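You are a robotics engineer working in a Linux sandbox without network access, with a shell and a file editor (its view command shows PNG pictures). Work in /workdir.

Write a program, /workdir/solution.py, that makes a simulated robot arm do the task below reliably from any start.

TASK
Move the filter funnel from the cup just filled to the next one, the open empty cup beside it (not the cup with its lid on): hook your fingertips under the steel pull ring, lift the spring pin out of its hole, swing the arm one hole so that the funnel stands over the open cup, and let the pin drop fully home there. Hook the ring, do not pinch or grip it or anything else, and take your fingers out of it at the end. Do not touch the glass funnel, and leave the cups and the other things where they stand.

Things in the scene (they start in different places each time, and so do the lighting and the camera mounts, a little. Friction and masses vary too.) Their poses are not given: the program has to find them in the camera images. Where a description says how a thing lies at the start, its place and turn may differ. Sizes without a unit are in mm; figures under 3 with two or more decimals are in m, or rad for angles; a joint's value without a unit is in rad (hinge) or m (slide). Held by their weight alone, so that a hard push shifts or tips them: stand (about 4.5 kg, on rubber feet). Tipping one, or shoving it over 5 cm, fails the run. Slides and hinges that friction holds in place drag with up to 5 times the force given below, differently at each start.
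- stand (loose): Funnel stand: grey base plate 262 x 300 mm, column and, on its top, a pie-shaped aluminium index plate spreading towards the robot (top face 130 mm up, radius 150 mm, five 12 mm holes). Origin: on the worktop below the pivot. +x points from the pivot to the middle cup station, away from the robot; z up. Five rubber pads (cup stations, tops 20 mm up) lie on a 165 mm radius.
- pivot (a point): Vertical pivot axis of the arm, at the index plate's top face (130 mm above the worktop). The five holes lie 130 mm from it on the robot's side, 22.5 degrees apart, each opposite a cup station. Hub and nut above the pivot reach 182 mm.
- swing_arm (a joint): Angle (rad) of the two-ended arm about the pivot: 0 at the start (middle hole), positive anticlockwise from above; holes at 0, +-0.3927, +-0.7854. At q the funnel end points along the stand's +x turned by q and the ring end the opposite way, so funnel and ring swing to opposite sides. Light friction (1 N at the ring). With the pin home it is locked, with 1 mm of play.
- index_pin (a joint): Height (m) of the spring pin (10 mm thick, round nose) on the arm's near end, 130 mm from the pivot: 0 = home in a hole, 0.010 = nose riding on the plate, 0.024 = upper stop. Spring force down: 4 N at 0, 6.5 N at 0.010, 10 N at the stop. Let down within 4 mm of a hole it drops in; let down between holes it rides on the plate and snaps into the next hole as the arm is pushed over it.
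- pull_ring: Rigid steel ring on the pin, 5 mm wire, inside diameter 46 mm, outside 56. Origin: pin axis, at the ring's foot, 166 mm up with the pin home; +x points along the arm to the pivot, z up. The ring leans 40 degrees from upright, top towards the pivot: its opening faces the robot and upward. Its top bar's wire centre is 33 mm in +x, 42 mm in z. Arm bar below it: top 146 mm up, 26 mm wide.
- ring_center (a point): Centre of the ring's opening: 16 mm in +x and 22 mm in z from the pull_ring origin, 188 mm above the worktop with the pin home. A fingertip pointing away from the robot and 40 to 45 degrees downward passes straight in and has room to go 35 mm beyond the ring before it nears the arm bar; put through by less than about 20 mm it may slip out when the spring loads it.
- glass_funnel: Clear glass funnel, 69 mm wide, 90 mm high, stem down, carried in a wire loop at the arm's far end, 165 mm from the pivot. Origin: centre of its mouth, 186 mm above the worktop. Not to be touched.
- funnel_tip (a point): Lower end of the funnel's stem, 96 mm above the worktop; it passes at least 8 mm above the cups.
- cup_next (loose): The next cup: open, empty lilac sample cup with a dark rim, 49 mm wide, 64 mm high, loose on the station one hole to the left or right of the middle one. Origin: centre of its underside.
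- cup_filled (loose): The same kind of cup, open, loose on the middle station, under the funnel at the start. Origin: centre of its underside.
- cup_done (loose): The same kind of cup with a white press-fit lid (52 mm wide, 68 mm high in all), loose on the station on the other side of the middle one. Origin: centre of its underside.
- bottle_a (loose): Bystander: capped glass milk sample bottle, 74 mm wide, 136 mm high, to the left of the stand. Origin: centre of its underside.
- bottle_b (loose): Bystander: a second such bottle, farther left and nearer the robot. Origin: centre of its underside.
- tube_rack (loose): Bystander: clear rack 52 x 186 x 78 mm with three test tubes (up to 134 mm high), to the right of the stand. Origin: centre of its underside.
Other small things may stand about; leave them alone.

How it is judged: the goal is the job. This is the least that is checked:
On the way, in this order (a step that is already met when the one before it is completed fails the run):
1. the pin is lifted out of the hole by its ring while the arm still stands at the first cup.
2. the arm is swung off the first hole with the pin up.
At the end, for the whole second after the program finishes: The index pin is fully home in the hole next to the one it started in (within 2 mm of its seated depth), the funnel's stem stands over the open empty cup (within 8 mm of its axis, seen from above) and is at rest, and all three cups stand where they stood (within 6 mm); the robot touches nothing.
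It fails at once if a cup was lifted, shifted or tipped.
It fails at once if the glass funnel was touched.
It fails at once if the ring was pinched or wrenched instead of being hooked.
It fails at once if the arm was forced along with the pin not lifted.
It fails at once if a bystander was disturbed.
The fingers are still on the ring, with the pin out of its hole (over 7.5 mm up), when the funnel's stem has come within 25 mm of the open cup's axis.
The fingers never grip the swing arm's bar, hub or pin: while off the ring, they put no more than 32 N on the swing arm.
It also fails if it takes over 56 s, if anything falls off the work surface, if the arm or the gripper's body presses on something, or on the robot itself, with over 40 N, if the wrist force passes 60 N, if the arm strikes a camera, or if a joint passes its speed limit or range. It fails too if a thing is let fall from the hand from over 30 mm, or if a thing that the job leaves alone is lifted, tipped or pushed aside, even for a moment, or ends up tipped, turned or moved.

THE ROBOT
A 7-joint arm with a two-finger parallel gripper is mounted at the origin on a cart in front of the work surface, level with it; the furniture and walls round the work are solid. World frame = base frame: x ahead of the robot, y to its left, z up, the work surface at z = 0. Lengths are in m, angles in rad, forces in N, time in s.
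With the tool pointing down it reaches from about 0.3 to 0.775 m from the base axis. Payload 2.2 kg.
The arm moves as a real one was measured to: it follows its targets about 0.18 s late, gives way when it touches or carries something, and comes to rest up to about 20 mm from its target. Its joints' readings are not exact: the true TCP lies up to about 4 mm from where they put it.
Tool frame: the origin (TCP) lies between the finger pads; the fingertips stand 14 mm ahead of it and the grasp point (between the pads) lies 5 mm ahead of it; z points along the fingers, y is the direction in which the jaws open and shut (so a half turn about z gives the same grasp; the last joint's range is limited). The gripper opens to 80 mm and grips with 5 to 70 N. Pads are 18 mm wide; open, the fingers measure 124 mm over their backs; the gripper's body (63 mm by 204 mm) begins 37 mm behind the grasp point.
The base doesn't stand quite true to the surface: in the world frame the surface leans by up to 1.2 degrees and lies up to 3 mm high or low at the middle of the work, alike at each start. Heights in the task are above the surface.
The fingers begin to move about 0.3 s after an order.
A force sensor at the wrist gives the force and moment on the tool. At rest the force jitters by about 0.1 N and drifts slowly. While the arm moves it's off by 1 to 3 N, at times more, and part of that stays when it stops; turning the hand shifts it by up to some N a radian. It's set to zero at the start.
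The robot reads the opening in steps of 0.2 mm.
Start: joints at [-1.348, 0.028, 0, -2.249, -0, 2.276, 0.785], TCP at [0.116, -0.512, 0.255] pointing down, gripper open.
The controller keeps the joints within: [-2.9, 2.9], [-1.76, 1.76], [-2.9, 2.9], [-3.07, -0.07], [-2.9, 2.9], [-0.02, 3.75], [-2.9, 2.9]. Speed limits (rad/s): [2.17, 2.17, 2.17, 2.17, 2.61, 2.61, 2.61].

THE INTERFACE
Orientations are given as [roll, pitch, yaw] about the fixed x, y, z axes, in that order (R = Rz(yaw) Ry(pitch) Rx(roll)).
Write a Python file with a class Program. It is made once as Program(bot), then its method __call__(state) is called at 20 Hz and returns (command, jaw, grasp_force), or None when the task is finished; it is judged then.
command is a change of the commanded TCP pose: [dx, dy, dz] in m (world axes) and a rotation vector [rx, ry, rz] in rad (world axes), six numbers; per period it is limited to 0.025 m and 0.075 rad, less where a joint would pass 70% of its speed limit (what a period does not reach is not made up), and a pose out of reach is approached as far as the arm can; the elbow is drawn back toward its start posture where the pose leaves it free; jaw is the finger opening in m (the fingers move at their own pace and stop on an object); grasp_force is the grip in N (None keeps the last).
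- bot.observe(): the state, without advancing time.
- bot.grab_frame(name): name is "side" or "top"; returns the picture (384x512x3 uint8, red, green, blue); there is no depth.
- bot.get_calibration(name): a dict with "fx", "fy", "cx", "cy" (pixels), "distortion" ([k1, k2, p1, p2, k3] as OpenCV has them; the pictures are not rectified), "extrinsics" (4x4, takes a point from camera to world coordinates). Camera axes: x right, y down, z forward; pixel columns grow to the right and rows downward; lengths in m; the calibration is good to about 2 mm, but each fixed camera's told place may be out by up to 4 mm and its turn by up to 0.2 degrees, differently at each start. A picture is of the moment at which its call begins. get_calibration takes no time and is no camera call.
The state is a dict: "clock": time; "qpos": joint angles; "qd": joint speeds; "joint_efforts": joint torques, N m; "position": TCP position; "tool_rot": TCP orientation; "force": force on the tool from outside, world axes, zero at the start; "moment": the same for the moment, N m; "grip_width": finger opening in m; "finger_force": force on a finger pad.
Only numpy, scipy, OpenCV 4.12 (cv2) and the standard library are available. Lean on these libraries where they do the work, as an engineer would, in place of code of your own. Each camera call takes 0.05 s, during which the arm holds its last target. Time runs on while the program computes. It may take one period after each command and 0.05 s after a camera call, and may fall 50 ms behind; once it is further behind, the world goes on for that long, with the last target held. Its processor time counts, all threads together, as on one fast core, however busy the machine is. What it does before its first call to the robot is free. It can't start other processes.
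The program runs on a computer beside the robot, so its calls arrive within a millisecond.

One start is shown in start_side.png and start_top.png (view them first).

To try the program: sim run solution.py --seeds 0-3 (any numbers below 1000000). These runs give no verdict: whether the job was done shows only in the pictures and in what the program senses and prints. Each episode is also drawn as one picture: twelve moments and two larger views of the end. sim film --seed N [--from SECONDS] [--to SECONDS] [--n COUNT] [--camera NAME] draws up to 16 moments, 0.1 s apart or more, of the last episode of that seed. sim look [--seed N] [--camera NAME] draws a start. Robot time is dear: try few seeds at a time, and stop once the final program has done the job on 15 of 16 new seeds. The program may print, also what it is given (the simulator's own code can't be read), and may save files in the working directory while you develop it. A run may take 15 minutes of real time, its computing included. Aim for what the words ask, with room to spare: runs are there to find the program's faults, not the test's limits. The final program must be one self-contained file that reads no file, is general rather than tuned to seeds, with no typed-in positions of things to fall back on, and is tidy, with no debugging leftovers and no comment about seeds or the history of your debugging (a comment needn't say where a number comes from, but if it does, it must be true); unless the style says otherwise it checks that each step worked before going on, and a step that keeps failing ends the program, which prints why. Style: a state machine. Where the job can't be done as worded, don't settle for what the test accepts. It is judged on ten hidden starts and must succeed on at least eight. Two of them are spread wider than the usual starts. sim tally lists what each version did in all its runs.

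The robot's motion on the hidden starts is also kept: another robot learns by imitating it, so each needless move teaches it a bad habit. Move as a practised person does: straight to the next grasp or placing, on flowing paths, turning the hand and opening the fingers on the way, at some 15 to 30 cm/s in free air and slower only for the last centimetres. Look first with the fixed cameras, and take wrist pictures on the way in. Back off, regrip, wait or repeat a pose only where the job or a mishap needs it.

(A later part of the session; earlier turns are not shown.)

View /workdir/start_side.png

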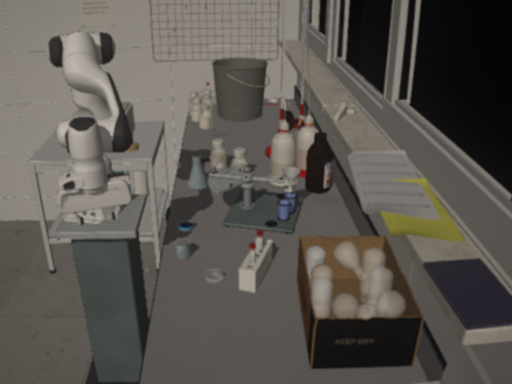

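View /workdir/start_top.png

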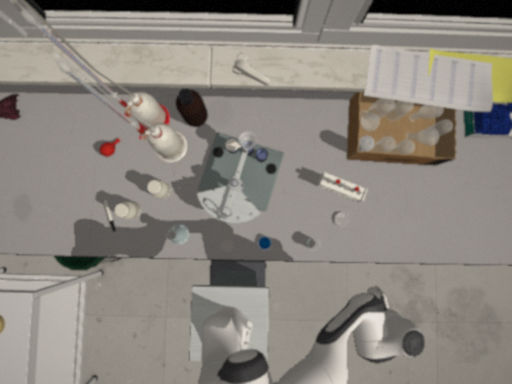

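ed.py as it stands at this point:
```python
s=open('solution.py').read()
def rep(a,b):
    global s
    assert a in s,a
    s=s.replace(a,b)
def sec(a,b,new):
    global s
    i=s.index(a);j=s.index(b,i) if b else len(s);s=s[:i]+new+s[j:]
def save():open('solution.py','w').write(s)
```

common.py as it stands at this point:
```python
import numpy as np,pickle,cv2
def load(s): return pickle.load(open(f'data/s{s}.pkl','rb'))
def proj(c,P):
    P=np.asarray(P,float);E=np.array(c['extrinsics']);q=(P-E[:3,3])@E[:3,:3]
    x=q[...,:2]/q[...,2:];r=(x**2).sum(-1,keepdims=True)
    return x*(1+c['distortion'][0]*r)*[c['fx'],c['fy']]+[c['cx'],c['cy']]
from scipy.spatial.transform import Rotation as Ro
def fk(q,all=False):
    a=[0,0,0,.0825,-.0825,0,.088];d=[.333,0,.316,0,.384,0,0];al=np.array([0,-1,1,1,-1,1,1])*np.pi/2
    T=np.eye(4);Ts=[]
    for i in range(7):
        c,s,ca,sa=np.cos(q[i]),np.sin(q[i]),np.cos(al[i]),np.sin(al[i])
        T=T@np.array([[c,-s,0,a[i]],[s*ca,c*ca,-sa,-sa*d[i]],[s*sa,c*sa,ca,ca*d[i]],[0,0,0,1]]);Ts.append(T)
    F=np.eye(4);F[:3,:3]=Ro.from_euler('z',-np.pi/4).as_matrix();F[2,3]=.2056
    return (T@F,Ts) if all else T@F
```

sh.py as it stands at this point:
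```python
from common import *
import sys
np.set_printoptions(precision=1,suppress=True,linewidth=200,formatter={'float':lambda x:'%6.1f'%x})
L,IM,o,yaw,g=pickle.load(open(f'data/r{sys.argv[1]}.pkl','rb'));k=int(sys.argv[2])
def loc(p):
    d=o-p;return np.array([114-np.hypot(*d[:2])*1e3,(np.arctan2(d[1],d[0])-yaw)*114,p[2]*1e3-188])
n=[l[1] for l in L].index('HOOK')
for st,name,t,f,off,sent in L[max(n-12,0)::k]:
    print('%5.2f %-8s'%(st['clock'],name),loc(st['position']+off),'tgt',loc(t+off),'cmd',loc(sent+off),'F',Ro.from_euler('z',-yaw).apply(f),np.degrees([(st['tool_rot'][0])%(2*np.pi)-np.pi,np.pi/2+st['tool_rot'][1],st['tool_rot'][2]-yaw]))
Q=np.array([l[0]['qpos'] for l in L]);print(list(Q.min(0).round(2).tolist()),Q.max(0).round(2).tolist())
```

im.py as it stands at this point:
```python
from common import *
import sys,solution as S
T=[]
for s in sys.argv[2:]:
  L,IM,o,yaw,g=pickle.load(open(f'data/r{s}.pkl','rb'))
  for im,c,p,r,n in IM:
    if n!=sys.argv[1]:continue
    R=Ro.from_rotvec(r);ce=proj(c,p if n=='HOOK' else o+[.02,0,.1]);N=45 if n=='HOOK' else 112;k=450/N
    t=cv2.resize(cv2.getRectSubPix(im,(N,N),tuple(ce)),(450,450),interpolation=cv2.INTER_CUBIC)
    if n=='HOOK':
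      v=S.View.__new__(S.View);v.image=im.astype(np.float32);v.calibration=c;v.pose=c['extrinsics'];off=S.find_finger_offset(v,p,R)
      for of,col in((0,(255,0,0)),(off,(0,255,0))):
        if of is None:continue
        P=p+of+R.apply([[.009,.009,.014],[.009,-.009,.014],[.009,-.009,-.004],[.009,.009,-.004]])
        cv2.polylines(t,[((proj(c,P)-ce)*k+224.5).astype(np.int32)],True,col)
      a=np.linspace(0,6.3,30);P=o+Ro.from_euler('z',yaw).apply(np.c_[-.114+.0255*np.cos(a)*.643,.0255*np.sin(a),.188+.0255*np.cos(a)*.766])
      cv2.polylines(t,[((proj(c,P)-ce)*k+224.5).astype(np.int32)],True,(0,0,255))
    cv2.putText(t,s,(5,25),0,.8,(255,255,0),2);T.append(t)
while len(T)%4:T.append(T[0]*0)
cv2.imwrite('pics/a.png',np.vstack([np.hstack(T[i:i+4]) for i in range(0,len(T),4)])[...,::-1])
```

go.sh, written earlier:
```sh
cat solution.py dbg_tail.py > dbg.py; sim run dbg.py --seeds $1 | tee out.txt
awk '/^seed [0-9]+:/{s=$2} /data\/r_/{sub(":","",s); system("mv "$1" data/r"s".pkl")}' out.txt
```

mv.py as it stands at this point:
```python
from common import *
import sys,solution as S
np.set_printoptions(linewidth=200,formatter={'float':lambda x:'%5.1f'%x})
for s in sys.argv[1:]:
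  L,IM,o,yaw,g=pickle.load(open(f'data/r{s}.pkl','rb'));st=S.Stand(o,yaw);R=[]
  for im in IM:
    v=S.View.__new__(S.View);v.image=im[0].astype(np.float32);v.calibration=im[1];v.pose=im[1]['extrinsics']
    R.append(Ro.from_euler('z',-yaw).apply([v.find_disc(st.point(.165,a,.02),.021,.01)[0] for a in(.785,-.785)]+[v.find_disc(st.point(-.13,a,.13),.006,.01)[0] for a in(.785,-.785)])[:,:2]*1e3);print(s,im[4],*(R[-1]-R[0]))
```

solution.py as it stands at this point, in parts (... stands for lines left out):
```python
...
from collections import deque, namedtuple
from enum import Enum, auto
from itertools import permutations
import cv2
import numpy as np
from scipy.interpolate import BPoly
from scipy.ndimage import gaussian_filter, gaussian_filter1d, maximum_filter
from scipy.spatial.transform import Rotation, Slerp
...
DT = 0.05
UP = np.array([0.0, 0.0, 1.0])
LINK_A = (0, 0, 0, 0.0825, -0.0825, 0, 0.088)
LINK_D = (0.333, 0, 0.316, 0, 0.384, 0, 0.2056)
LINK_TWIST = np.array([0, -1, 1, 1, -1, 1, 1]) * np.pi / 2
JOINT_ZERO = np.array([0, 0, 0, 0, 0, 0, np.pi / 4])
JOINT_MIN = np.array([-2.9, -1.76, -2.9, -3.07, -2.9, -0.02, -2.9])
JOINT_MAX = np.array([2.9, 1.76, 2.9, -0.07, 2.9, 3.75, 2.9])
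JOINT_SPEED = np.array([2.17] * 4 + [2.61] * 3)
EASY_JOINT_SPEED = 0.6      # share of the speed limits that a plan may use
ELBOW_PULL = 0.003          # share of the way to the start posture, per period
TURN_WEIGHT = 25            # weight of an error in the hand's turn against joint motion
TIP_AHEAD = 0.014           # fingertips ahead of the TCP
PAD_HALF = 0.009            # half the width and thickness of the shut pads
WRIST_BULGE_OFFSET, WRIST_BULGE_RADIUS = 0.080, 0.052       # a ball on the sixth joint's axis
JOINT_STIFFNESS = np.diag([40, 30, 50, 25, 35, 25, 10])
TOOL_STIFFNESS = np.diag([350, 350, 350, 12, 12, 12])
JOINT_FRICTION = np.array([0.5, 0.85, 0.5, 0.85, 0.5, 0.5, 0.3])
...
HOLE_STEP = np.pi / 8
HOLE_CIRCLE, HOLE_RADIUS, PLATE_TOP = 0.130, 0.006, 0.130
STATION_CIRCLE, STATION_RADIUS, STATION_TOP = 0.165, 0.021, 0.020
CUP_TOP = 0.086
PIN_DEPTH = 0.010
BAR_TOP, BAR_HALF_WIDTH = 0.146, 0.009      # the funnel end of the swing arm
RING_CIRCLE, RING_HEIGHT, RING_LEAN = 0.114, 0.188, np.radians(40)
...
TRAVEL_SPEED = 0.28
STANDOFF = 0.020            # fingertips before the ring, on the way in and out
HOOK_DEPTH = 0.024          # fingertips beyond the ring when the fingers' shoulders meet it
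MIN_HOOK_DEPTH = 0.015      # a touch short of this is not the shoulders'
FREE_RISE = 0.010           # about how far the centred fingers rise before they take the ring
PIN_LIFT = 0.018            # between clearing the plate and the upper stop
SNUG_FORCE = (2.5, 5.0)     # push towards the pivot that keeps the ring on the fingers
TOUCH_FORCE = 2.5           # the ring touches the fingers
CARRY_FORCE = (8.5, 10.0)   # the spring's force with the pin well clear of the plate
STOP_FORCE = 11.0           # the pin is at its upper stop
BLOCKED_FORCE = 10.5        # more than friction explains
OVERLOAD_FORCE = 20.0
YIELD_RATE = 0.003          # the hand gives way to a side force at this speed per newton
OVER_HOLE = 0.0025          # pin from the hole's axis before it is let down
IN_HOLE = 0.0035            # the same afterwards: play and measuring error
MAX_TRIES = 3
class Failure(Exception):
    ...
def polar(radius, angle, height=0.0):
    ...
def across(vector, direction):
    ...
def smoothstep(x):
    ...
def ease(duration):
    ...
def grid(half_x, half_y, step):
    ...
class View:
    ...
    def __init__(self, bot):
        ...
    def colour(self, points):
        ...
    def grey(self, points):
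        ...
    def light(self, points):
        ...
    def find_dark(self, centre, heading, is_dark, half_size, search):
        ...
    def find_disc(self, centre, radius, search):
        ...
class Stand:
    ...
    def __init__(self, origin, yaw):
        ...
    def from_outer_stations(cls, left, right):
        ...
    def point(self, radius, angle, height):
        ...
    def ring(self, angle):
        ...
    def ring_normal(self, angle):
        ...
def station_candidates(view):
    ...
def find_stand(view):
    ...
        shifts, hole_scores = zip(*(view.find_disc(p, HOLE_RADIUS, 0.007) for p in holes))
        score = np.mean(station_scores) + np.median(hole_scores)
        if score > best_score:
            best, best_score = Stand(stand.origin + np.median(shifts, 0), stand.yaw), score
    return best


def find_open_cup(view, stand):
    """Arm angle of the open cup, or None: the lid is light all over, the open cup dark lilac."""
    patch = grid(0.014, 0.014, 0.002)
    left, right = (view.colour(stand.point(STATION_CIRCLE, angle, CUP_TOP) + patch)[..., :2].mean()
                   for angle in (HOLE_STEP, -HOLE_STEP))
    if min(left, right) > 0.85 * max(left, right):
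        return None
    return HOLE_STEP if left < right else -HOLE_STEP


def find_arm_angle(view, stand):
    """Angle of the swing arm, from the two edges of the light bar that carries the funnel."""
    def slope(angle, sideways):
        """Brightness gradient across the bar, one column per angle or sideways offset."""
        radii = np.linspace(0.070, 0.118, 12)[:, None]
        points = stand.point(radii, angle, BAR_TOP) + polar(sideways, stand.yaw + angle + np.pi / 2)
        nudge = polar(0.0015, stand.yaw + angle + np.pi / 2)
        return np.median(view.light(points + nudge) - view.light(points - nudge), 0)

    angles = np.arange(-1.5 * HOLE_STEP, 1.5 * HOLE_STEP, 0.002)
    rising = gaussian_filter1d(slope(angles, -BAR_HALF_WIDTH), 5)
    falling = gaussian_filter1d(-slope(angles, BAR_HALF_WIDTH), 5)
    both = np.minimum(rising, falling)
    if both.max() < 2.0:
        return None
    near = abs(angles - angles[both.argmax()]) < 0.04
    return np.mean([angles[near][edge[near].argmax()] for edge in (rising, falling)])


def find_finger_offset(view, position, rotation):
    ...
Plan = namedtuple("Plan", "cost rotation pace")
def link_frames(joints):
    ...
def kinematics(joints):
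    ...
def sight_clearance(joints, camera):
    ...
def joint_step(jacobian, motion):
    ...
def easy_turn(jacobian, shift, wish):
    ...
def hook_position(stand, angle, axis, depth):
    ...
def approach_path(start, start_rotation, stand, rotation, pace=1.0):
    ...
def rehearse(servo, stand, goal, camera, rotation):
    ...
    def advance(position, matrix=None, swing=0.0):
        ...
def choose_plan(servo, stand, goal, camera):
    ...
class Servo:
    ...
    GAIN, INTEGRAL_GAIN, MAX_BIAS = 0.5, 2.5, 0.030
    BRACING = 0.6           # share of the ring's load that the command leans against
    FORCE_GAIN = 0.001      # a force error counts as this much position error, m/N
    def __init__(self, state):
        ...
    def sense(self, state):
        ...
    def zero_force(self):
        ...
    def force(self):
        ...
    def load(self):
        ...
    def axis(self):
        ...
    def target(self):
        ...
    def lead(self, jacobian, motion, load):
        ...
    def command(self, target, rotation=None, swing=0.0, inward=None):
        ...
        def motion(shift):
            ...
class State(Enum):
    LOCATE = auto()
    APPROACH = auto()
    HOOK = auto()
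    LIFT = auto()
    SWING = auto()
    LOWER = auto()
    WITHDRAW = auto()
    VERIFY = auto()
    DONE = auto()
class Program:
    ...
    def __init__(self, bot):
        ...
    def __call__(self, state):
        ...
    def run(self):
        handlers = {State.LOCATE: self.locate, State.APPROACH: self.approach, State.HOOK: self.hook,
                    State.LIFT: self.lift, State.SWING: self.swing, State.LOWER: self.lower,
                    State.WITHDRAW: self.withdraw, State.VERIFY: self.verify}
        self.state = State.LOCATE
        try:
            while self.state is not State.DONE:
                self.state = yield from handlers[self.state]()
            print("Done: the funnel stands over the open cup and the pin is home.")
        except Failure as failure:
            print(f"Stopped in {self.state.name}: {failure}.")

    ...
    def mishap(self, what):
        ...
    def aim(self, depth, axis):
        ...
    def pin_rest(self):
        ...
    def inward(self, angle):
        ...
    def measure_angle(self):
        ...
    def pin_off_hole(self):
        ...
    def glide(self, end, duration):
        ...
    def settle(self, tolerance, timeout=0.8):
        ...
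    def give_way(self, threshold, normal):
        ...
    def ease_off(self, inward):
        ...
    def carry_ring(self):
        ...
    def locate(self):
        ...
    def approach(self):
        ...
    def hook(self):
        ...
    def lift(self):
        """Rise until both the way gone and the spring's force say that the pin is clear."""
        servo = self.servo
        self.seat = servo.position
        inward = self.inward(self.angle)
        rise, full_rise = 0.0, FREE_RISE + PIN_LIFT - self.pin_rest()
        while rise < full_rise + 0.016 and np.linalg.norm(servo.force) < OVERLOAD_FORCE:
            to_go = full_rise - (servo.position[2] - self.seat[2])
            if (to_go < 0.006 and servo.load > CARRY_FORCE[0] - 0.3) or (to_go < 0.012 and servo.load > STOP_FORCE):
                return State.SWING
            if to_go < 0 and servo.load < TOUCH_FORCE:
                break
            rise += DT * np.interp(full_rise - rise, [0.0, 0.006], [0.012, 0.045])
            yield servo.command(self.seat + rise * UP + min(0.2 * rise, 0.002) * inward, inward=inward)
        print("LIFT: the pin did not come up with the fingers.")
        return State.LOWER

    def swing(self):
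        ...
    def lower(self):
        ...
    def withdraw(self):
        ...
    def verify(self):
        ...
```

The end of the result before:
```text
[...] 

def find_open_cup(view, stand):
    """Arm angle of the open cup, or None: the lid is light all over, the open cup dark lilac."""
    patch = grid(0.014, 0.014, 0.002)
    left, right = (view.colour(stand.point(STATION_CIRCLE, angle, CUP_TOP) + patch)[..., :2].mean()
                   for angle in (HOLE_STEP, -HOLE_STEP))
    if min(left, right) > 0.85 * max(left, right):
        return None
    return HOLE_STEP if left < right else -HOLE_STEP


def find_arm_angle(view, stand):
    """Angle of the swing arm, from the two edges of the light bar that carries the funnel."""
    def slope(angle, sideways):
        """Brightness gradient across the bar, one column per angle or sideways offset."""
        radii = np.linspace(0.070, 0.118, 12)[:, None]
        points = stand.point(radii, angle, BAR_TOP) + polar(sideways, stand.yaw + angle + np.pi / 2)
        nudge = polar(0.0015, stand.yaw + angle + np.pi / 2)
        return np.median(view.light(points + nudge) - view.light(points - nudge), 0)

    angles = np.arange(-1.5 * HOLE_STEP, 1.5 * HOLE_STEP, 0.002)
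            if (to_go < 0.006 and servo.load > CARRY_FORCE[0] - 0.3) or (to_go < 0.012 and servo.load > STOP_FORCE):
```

```bash
cd /workdir; python3 - <<'E'
from ed import *
if 'blueness' not in s:
    sec("def find_open_cup","def find_arm_angle",'''def find_open_cup(view, stand):
    """Arm angle of the open cup, or None: its lilac inside is bluer than the other's white lid."""
    def blueness(angle):
        patch = stand.point(STATION_CIRCLE, angle, CUP_TOP) + grid(0.014, 0.014, 0.002)
        red, green, blue = view.colour(patch).mean((0, 1)) + 1
        return np.log(2 * blue / (red + green))

    left_bluer = blueness(HOLE_STEP) - blueness(-HOLE_STEP)
    return np.sign(left_bluer) * HOLE_STEP if abs(left_bluer) > 0.05 else None


''')
    rep("one column per angle or sideways offset","`sideways` of its middle line, for each angle")
    rep("""            if (to_go < 0.006 and servo.load > CARRY_FORCE[0] - 0.3) or (to_go < 0.012 and servo.load > STOP_FORCE):
""","""            clear = to_go < 0.006 and servo.load > CARRY_FORCE[0] - 0.3
            at_stop = to_go < 0.012 and servo.load > STOP_FORCE
            if clear or at_stop:
""")
    rep('''            print("Done: the funnel stands over the open cup and the pin is home.")''','''            print(f"Done: the funnel is {1000 * abs(self.angle - self.goal) * STATION_CIRCLE:.1f} mm from the "
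                  f"open cup's station on the {'left' if self.goal > 0 else 'right'}; "
                  f"the pin sank {1000 * self.pin_drop:.0f} mm.")''')
    save()
E
cat > pm.py <<'E'
from common import *
import solution as S
for s in range(15):
    L,IM,o,yaw,g=pickle.load(open(f'data/r{s}.pkl','rb'))
    def V(i):
        v=S.View.__new__(S.View);v.image=IM[i][0].astype(np.float32);v.calibration=IM[i][1];v.pose=IM[i][1]['extrinsics'];return v
    v=V(0);st=S.find_stand(v)
    b=[v.colour(st.point(.165,a,.086)+S.grid(.014,.014,.002)).mean((0,1)) for a in(g,-g)];b=[np.log(2*c[2]/(c[0]+c[1])) for c in b]
    sc=[v.find_disc(st.point(.165,a,.02),.021,.008)[1] for a in(.785,-.785)];h=[v.find_disc(st.point(-.13,a*.3927,.13),.006,.007)[1] for a in(-2,-1,1,2)]
    worst=[]
    for i in range(len(IM)):
        w=V(i);im=w.image.copy()
        for k in np.arange(1,.1,-.05):
            w.image=im*k
            if S.find_arm_angle(w,st) is None:break
        worst.append(k)
    print(s,S.find_open_cup(v,st)==g,'blue %.2f pads %.2f total %.2f bar lost at brightness x%.2f'%(b[0]-b[1],min(sc),np.mean(sc)+np.median(h),max(worst)))
E
python3 pm.py && sim run solution.py --seeds 100-107 | grep -v printed
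```

```text
0 True blue 0.37 pads 0.98 total 1.97 bar lost at brightness x0.25
1 True blue 0.39 pads 0.95 total 1.93 bar lost at brightness x0.30
2 True blue 0.37 pads 0.98 total 1.95 bar lost at brightness x0.30
3 True blue 0.36 pads 0.99 total 1.97 bar lost at brightness x0.30
4 True blue 0.16 pads 0.99 total 1.98 bar lost at brightness x0.35
5 True blue 0.15 pads 0.98 total 1.96 bar lost at brightness x0.25
6 True blue 0.15 pads 0.98 total 1.96 bar lost at brightness x0.35
7 True blue 0.26 pads 0.99 total 1.98 bar lost at brightness x0.30
8 True blue 0.15 pads 0.98 total 1.97 bar lost at brightness x0.25
9 True blue 0.23 pads 0.97 total 1.96 bar lost at brightness x0.25
10 True blue 0.31 pads 0.98 total 1.97 bar lost at brightness x0.25
11 True blue 0.39 pads 0.94 total 1.94 bar lost at brightness x0.35
12 True blue 0.24 pads 0.99 total 1.97 bar lost at brightness x0.30
13 True blue 0.33 pads 0.98 total 1.97 bar lost at brightness x0.25
14 True blue 0.34 pads 0.98 total 1.96 bar lost at brightness x0.30
seed 100: ran (15.26 s, 0.21 s of it while the program computed)
  peaks (forces smoothed over 0.04 s; joint_speed as a share of its limit): {'wrist_N': 10.48, 'joint_speed': 0.53}
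    VERIFY: the pin is not home in the next hole; trying again.
    Done: the funnel is 2.3 mm from the open cup's station on the right; the pin sank 17 mm.
seed 101: ran (9.98 s, 0.18 s of it while the program computed)
  peaks (forces smoothed over 0.04 s; joint_speed as a share of its limit): {'wrist_N': 12.4, 'joint_speed': 0.68}
    Done: the funnel is 0.2 mm from the open cup's station on the right; the pin sank 18 mm.
seed 102: ran (9.7 s, 0.2 s of it while the program computed)
  peaks (forces smoothed over 0.04 s; joint_speed as a share of its limit): {'wrist_N': 11.72, 'joint_speed': 0.62}
    Done: the funnel is 0.9 mm from the open cup's station on the left; the pin sank 13 mm.
seed 103: ran (9.55 s, 0.2 s of it while the program computed)
  peaks (forces smoothed over 0.04 s; joint_speed as a share of its limit): {'wrist_N': 10.36, 'joint_speed': 0.59}
    Done: the funnel is 0.0 mm from the open cup's station on the left; the pin sank 18 mm.
seed 104: ran (10.11 s, 0.21 s of it while the program computed)
  peaks (forces smoothed over 0.04 s; joint_speed as a share of its limit): {'wrist_N': 8.85, 'joint_speed': 0.37}
    Done: the funnel is 1.6 mm from the open cup's station on the right; the pin sank 15 mm.
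seed 105: ran (10.62 s, 0.23 s of it while the program computed)
  peaks (forces smoothed over 0.04 s; joint_speed as a share of its limit): {'wrist_N': 13.93, 'joint_speed': 0.62}
    HOOK: the fingers did not come to sit in the ring; trying again.
    HOOK: the fingers did not come to sit in the ring; trying again.
    Stopped in HOOK: the fingers did not come to sit in the ring, 3 times.
seed 106: ran (10.02 s, 0.17 s of it while the program computed)
  peaks (forces smoothed over 0.04 s; joint_speed as a share of its limit): {'wrist_N': 9.72, 'joint_speed': 0.59}
    Done: the funnel is 0.9 mm from the open cup's station on the right; the pin sank 16 mm.
seed 107: ran (9.52 s, 0.17 s of it while the program computed)
  peaks (forces smoothed over 0.04 s; joint_speed as a share of its limit): {'wrist_N': 10.61, 'joint_speed': 0.37}
    Done: the funnel is 1.5 mm from the open cup's station on the right; the pin sank 15 mm.
seed 100 drawn, picture: /workdir/pics/film_50_100.png
seed 101 drawn, picture: /workdir/pics/film_50_101.png
seed 102 drawn, picture: /workdir/pics/film_50_102.png
seed 103 drawn, picture: /workdir/pics/film_50_103.png
seed 104 drawn, picture: /workdir/pics/film_50_104.png
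seed 105 drawn, picture: /workdir/pics/film_50_105.png
seed 106 drawn, picture: /workdir/pics/film_50_106.png
seed 107 drawn, picture: /workdir/pics/film_50_107.png
8 run
```

```bash
cd /workdir; cp dbg_keep.py dbg_tail.py; bash go.sh 105 | grep -v 'drawn\|printed'; bash go.sh 100 | grep -v 'drawn\|printed'; python3 sh.py 105 2 | sed -n '6,24p;38,46p;$p'; python3 sh.py 100 2 | sed -n '16,66p;$p'; python3 im.py HOOK 105 100
```

View /workdir/pics/a.png

```text
seed 105: ran (10.62 s, 0.23 s of it while the program computed)
  peaks (forces smoothed over 0.04 s; joint_speed as a share of its limit): {'wrist_N': 13.93, 'joint_speed': 0.62}
    finger [-4.1  7.5  0. ] 0.94
    HOOK: the fingers did not come to sit in the ring; trying again.
    finger [-3.9  7.1  0. ] 0.96
    HOOK: the fingers did not come to sit in the ring; trying again.
    finger [-4.  7.  0.] 0.94
    Stopped in HOOK: the fingers did not come to sit in the ring, 3 times.
    [('APPROACH', 0.0), ('HOOK', 3.2)]
    data/r_1a6e1f3b.pkl drop 0.0
1 run
seed 100: ran (15.26 s, 0.21 s of it while the program computed)
  peaks (forces smoothed over 0.04 s; joint_speed as a share of its limit): {'wrist_N': 10.48, 'joint_speed': 0.53}
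    finger [-5.9 -6.5  0. ] 0.96
    SWING arm mm 27.4 off goal -23.6
    SWING arm mm 47.8 off goal -3.2
    SWING arm mm 49.1 off goal -1.9
    VERIFY arm mm 49.3 off goal -1.8
    VERIFY: the pin is not home in the next hole; trying again.
    finger [-7.5 -4.3  0. ] 0.96
    SWING arm mm 49.0 off goal -2.0
    VERIFY arm mm 49.3 off goal -1.8
    Done: the funnel is 2.3 mm from the open cup's station on the right; the pin sank 17 mm.
    [('APPROACH', 0.0), ('HOOK', 3.0), ('LIFT', 4.2), ('SWING', 5.8), ('WITHDRAW', 8.1), ('VERIFY', 9.0), ('HOOK', 9.0), ('LIFT', 10.1), ('SWING', 11.1), ('LOWER', 12.3), ('WITHDRAW', 13.0), ('VERIFY', 13.9), ('DONE', 13.9)]
    data/r_1966c362.pkl drop 17.0
1 run
 3.08 APPROACH [ -21.4    8.9   37.3] tgt [ -18.6    5.5   27.9] cmd [  -7.7    9.9   28.8] F [  -5.5   -3.6   -2.6] [   1.6   55.1   17.9]
 3.17 HOOK     [ -23.8    3.2   31.9] tgt [ -20.9    2.0   26.6] cmd [ -10.1    5.0   26.6] F [   0.1   -0.0   -0.1] [   1.2   55.2   18.3]
 3.33 HOOK     [ -21.3    4.1   27.3] tgt [ -16.7    3.7   23.6] cmd [  -7.8    5.8   24.6] F [   0.1    0.1    0.2] [   0.6   55.6   18.5]
 3.42 HOOK     [ -19.4    4.2   26.3] tgt [ -13.2    3.8   19.5] cmd [  -5.6    4.8   20.7] F [  -0.2    0.1    0.1] [   0.4   55.7   18.6]
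 3.52 HOOK     [ -17.3    4.9   25.3] tgt [ -10.0    3.2   15.0] cmd [  -1.9    4.0   15.5] F [  -0.1    0.1    0.0] [   0.2   55.8   18.6]
 3.62 HOOK     [ -15.2    5.5   23.1] tgt [  -6.9    2.3   10.5] cmd [   1.8    2.2   10.0] F [   0.1   -0.1   -0.0] [   0.1   56.1   18.6]
 3.73 HOOK     [ -12.6    5.3   19.5] tgt [  -3.9    1.4    6.0] cmd [   5.3    0.0    4.5] F [   0.1   -0.0    0.1] [   0.3   56.5   18.5]
 3.83 HOOK     [  -9.3    4.2   14.8] tgt [  -1.0    0.3    1.4] cmd [   8.4   -1.7   -0.5] F [   0.2   -0.3   -0.2] [   0.5   57.0   18.5]
 3.92 HOOK     [  -5.8    2.6    9.4] tgt [   1.4   -0.5   -2.2] cmd [  10.6   -2.5   -4.1] F [   0.0   -0.0    0.2] [   0.5   57.6   18.6]
 4.03 HOOK     [  -2.5    0.9    3.8] tgt [   2.9   -1.1   -4.5] cmd [  11.9   -2.7   -6.1] F [  -0.5    0.0    0.5] [   0.5   58.2   18.7]
 4.12 HOOK     [   0.4   -0.6    0.6] tgt [   3.8   -1.5   -5.9] cmd [  12.8   -2.7   -8.1] F [  -6.5    0.3    7.8] [   0.4   58.5   18.7]
 4.22 HOOK     [   0.5   -1.6    0.2] tgt [   2.9   -1.1   -4.4] cmd [   5.8   -0.7   -3.2] F [  -7.2   -0.2    7.8] [   0.5   58.5   18.6]
 4.33 HOOK     [   0.4   -1.5    0.2] tgt [   0.4   -0.1   -0.6] cmd [   2.3    0.7   -0.8] F [  -6.2    0.3    6.7] [   0.6   58.5   18.5]
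 4.42 HOOK     [   0.4   -1.4    0.2] tgt [  -3.1    1.1    4.8] cmd [  -0.5    1.9    3.2] F [  -5.9    0.7    6.6] [   0.6   58.5   18.5]
 4.53 HOOK     [   0.4   -1.4    0.3] tgt [  -7.2    2.5   11.0] cmd [  -5.0    3.7    9.8] F [  -5.9    1.1    6.0] [   0.5   58.5   18.5]
 4.62 HOOK     [  -0.2   -1.2    0.9] tgt [ -11.3    3.8   17.2] cmd [ -10.5    5.7   18.1] F [  -3.4    1.9    3.0] [   0.6   58.4   18.5]
 4.72 HOOK     [  -1.7   -0.4    2.2] tgt [ -14.9    4.8   22.6] cmd [ -16.0    7.3   26.8] F [  -0.1    1.5   -0.3] [   0.7   58.3   18.4]
 4.83 HOOK     [  -3.7    3.0    5.9] tgt [ -17.4    5.6   26.5] cmd [ -20.9    7.1   33.9] F [   0.2    0.9   -0.5] [   0.3   58.0   18.9]
 4.92 HOOK     [  -7.1    6.2   12.0] tgt [ -18.4    5.8   27.9] cmd [ -23.6    5.8   37.1] F [  -0.5    0.8   -1.5] [  -0.0   57.5   19.4]
 6.38 HOOK     [   1.0   -0.8    0.1] tgt [   4.5   -1.6   -7.0] cmd [  14.9   -4.5  -14.0] F [  -8.0   -0.3    9.2] [  -0.2   59.3   19.8]
 6.47 HOOK     [   1.3   -1.1   -0.3] tgt [   2.6   -0.9   -4.1] cmd [   5.4   -2.4   -7.9] F [  -9.2    0.0   10.5] [  -0.2   59.3   19.7]
 6.58 HOOK     [   1.3   -1.5   -0.5] tgt [  -0.6    0.2    0.9] cmd [   3.1   -0.7   -4.2] F [  -7.6   -0.1    9.7] [  -0.1   59.3   19.6]
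 6.67 HOOK     [   1.2   -1.7   -0.6] tgt [  -4.5    1.5    7.1] cmd [  -0.7    1.4    1.5] F [  -6.1    0.2    8.0] [  -0.1   59.3   19.6]
 6.78 HOOK     [   1.2   -1.5   -0.5] tgt [  -8.8    2.8   13.7] cmd [  -6.0    3.4    9.5] F [  -6.1    1.1    7.2] [  -0.1   59.3   19.5]
 6.88 HOOK     [   0.3   -1.4    0.3] tgt [ -12.8    4.0   19.9] cmd [ -12.0    5.6   18.8] F [  -3.0    1.8    3.6] [  -0.1   59.2   19.5]
 6.97 HOOK     [  -1.6    0.2    1.9] tgt [ -16.0    4.9   24.9] cmd [ -17.5    6.9   27.9] F [  -0.1    1.3   -0.3] [  -0.1   59.1   19.6]
 7.08 HOOK     [  -4.1    4.2    6.3] tgt [ -17.9    5.4   27.7] cmd [ -21.8    6.1   34.3] F [   0.2    0.7   -0.5] [  -0.3   58.9   19.7]
 7.17 HOOK     [  -7.8    7.1   13.5] tgt [ -18.2    5.4   28.1] cmd [ -23.8    4.5   36.2] F [   0.2   -0.3   -0.7] [  -0.4   58.3   19.7]
[-1.35, -0.44, -0.34, -2.87, -0.0, 2.28, -0.83] [0.4, 0.03, 0.12, -2.25, 1.57, 3.15, 0.79]
 3.91 HOOK     [   0.7    0.7   -1.8] tgt [   4.0    0.5   -5.9] cmd [  13.1   -2.0   -5.5] F [  -0.6    0.2   -0.3] [  -1.4   56.1   -6.2]
 4.01 HOOK     [   3.1    0.6   -4.5] tgt [   4.6    0.6   -6.8] cmd [  13.3   -1.6   -6.2] F [  -0.3    0.2   -0.4] [  -1.5   56.2   -6.2]
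 4.11 HOOK     [   4.4    0.8   -5.6] tgt [   5.0    0.7   -7.3] cmd [  13.4   -1.5   -7.0] F [  -2.1   -0.3    1.4] [  -1.5   56.1   -6.3]
 4.21 LIFT     [   4.6    1.0   -5.5] tgt [   5.5    0.9   -1.0] cmd [   9.0   -1.5    2.7] F [  -3.0   -0.7    1.9] [  -1.5   56.0   -6.3]
 4.31 LIFT     [   4.6    1.2   -5.5] tgt [   6.4    1.0    3.5] cmd [  11.5   -0.4    6.9] F [  -2.8   -0.3    1.5] [  -1.5   56.0   -6.3]
 4.41 LIFT     [   4.7    1.5   -5.0] tgt [   6.6    1.0    8.0] cmd [  11.3   -0.4   14.8] F [  -2.6   -0.1   -0.3] [  -1.6   56.0   -6.4]
 4.51 LIFT     [   5.0    1.5   -4.0] tgt [   6.6    1.0   12.5] cmd [  10.2    0.3   24.2] F [  -1.8    0.5   -2.0] [  -1.6   55.9   -6.4]
 4.61 LIFT     [   5.4    1.3   -1.0] tgt [   6.6    1.0   17.0] cmd [   9.5   -0.5   33.6] F [  -2.0   -0.0   -4.4] [  -1.2   55.6   -7.0]
 4.71 LIFT     [   4.8    1.9    3.1] tgt [   6.6    1.0   20.6] cmd [   9.0   -1.1   39.6] F [  -1.4   -0.0   -4.7] [  -0.8   55.7   -7.8]
 4.81 LIFT     [   3.3    2.4    9.8] tgt [   6.6    1.0   22.5] cmd [  10.4    0.4   42.4] F [  -0.9    1.6   -5.4] [  -0.5   55.8   -8.4]
 4.91 LIFT     [   1.7    1.1   15.8] tgt [   6.6    1.0   23.7] cmd [  11.7   -1.0   43.3] F [  -1.7    0.2   -5.2] [  -0.2   55.9   -8.5]
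 5.01 LIFT     [   1.2    0.1   19.6] tgt [   6.6    1.0   24.9] cmd [  12.5   -2.1   45.4] F [  -2.5   -1.1   -6.0] [   0.0   55.8   -8.3]
 5.11 LIFT     [   1.1    0.8   20.5] tgt [   6.6    1.0   26.1] cmd [  13.2   -1.2   47.6] F [  -2.5   -0.4   -6.0] [   0.2   55.9   -8.3]
 5.21 LIFT     [   1.1    0.8   20.8] tgt [   6.6    1.0   27.3] cmd [  13.5   -2.0   50.1] F [  -2.9   -1.0   -6.0] [   0.2   55.9   -8.4]
 5.31 LIFT     [   1.4    0.8   21.3] tgt [   6.6    1.0   28.5] cmd [  13.0   -2.5   53.3] F [  -4.1   -1.4   -6.6] [   0.1   55.9   -8.1]
 5.41 LIFT     [   1.8    1.0   22.1] tgt [   6.6    1.0   29.7] cmd [  11.4   -1.1   56.3] F [  -5.9   -0.4   -7.1] [  -0.0   56.0   -7.6]
 5.51 LIFT     [   2.0    1.0   23.5] tgt [   6.6    1.0   30.9] cmd [  10.4   -0.5   58.9] F [  -7.2   -0.0   -7.4] [  -0.0   56.1   -7.1]
 5.61 LIFT     [   1.8    1.2   25.6] tgt [   6.6    1.0   32.1] cmd [  10.1   -0.1   60.7] F [  -6.8    0.3   -7.5] [   0.1   56.1   -6.9]
 5.71 LIFT     [   1.6    1.2   28.0] tgt [   6.6    1.0   33.3] cmd [  10.7    0.5   62.6] F [  -5.6    0.7   -8.1] [   0.2   56.0   -6.8]
 5.81 SWING    [   1.6    1.4   30.2] tgt [   1.6    0.6   33.4] cmd [   5.9   -1.2   62.8] F [  -5.2    0.8   -8.5] [   0.4   56.0   -6.8]
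 5.91 SWING    [   1.2    1.4   31.6] tgt [   1.6   -1.2   33.4] cmd [   8.0   -5.5   62.0] F [  -3.5    0.6   -9.0] [   0.5   56.0   -6.9]
 6.01 SWING    [   1.0    0.6   32.9] tgt [   1.6   -4.0   33.4] cmd [  10.6  -11.5   58.3] F [  -2.4   -1.6   -8.5] [   0.8   55.8   -7.3]
 6.11 SWING    [   1.0   -0.5   33.2] tgt [   1.6   -7.6   33.6] cmd [  10.4  -17.1   56.3] F [  -3.9   -2.7   -7.7] [   1.4   55.8   -8.2]
 6.21 SWING    [   0.4   -2.1   33.0] tgt [   1.7  -11.7   33.8] cmd [  10.6  -24.0   57.3] F [  -4.0   -3.9   -8.1] [   2.0   55.7   -9.3]
 6.31 SWING    [   0.3   -4.1   33.9] tgt [   1.7  -16.2   33.9] cmd [  10.3  -30.9   57.2] F [  -3.0   -4.7   -8.2] [   2.7   55.3  -10.8]
 6.41 SWING    [  -0.0   -7.8   34.8] tgt [   1.8  -20.8   33.9] cmd [  11.9  -37.3   57.4] F [  -1.2   -5.2   -8.7] [   3.6   54.7  -12.8]
 6.51 SWING    [  -0.4  -13.4   35.9] tgt [   1.8  -25.3   33.9] cmd [  17.1  -43.3   57.2] F [   0.8   -5.4   -8.8] [   4.7   53.9  -15.0]
 6.61 SWING    [  -0.2  -19.0   36.2] tgt [   1.9  -29.6   34.0] cmd [  17.8  -48.8   56.3] F [  -1.7   -5.1   -8.2] [   5.9   53.3  -17.2]
 6.71 SWING    [   0.2  -23.0   34.9] tgt [   1.9  -33.5   34.2] cmd [  17.3  -53.5   56.6] F [  -4.6   -4.1   -8.0] [   6.9   53.1  -19.2]
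 6.86 SWING    [   0.3  -27.6   32.2] tgt [   2.0  -37.1   34.4] cmd [  16.0  -58.5   58.4] F [  -6.2   -4.2   -7.9] [   8.1   52.7  -22.0]
 6.96 SWING    [   0.2  -31.2   31.6] tgt [   2.0  -40.5   34.8] cmd [  15.1  -63.0   59.6] F [  -6.8   -4.1   -7.7] [   8.8   52.4  -23.4]
 7.06 SWING    [  -0.7  -36.1   31.8] tgt [   2.0  -42.9   35.0] cmd [  15.3  -64.3   60.9] F [  -6.3   -3.5   -8.0] [   9.6   52.2  -24.7]
 7.16 SWING    [  -1.2  -42.2   33.4] tgt [   2.0  -44.4   35.3] cmd [  15.8  -62.1   60.2] F [  -5.8   -2.5   -7.5] [  10.5   51.8  -26.0]
 7.26 SWING    [   2.1  -50.3   41.5] tgt [   2.1  -47.1   38.4] cmd [  12.9  -50.4   53.9] F [  -1.2   -1.0   -1.5] [  11.7   50.6  -27.3]
 7.41 SWING    [   8.7  -56.2   51.3] tgt [   2.1  -50.3   41.5] cmd [   6.1  -47.4   48.5] F [  -0.2    0.1    0.2] [  13.0   49.4  -28.6]
 7.51 SWING    [  10.5  -51.6   50.8] tgt [   2.1  -50.3   41.5] cmd [   0.8  -47.2   43.6] F [  -0.3   -0.6   -0.1] [  13.0   49.4  -29.2]
 7.61 SWING    [   9.2  -47.0   47.9] tgt [   2.1  -50.3   41.5] cmd [  -1.1  -51.3   43.7] F [  -0.1   -1.2    0.3] [  12.8   49.7  -29.5]
 7.71 SWING    [   5.0  -45.5   43.6] tgt [   2.1  -50.3   41.5] cmd [  -0.1  -54.1   44.9] F [  -0.8   -1.4   -0.4] [  12.4   49.9  -29.6]
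 7.81 SWING    [   1.2  -48.4   41.2] tgt [   2.1  -50.3   41.5] cmd [   2.6  -53.8   45.8] F [  -0.8   -1.3   -0.7] [  12.4   49.9  -29.5]
 7.91 SWING    [  -0.7  -52.1   41.0] tgt [   2.1  -50.3   41.5] cmd [   4.8  -51.8   45.9] F [  -0.4   -1.0   -0.3] [  12.5   49.9  -29.3]
 8.01 SWING    [  -0.9  -52.5   41.1] tgt [   2.1  -50.3   41.5] cmd [   6.4  -51.1   45.9] F [  -0.5   -0.6   -0.1] [  12.5   49.9  -29.3]
 8.11 WITHDRAW [   0.3  -50.0   41.1] tgt [  -4.3  -46.8   35.7] cmd [  -1.2  -47.7   40.0] F [  -0.6   -0.7   -0.3] [  12.4   49.8  -29.6]
 8.26 WITHDRAW [   1.9  -46.5   41.2] tgt [ -12.1  -43.0   29.0] cmd [ -10.0  -45.9   34.3] F [  -0.5   -1.0   -0.2] [  12.4   49.8  -30.0]
 8.36 WITHDRAW [   0.4  -45.7   39.2] tgt [ -16.3  -41.3   26.0] cmd [ -15.5  -44.4   33.2] F [   0.4   -1.4    0.3] [  12.3   50.0  -30.0]
 8.46 WITHDRAW [  -5.1  -44.7   34.6] tgt [ -18.7  -40.5   25.0] cmd [ -21.1  -42.0   32.2] F [  -0.0   -1.1   -0.6] [  11.9   50.3  -30.0]
 8.56 WITHDRAW [ -11.4  -43.8   30.3] tgt [ -20.2  -40.0   24.8] cmd [ -23.3  -40.5   31.1] F [  -0.4   -1.0   -0.1] [  11.5   50.5  -29.8]
 8.66 WITHDRAW [ -16.7  -42.6   26.7] tgt [ -21.2  -39.8   25.0] cmd [ -23.6  -39.8   31.8] F [  -0.9   -0.5   -0.5] [  11.0   50.7  -29.7]
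 8.76 WITHDRAW [ -20.0  -41.0   24.1] tgt [ -21.8  -39.6   25.2] cmd [ -23.6  -39.9   33.1] F [  -0.4   -0.4   -0.7] [  10.7   50.8  -29.6]
 8.86 WITHDRAW [ -20.9  -39.8   23.1] tgt [ -22.2  -39.5   25.4] cmd [ -24.0  -40.2   34.3] F [  -0.6   -1.0   -0.8] [  10.5   50.8  -29.6]
 8.96 VERIFY   [ -20.6  -39.2   23.2] tgt [ -22.2  -39.5   25.4] cmd [ -24.8  -40.5   34.8] F [  -0.4   -0.9   -0.3] [  10.5   50.8  -29.6]
 9.16 HOOK     [ -23.0  -40.7   24.6] tgt [ -20.8  -40.7   23.3] cmd [ -13.6  -43.8   27.0] F [  -0.1    0.0    0.0] [  10.6   50.7  -29.6]
[-1.35, -0.32, -0.18, -2.8, -0.0, 2.28, 0.32] [0.25, 0.19, 0.22, -2.25, 0.93, 3.55, 0.79]
```

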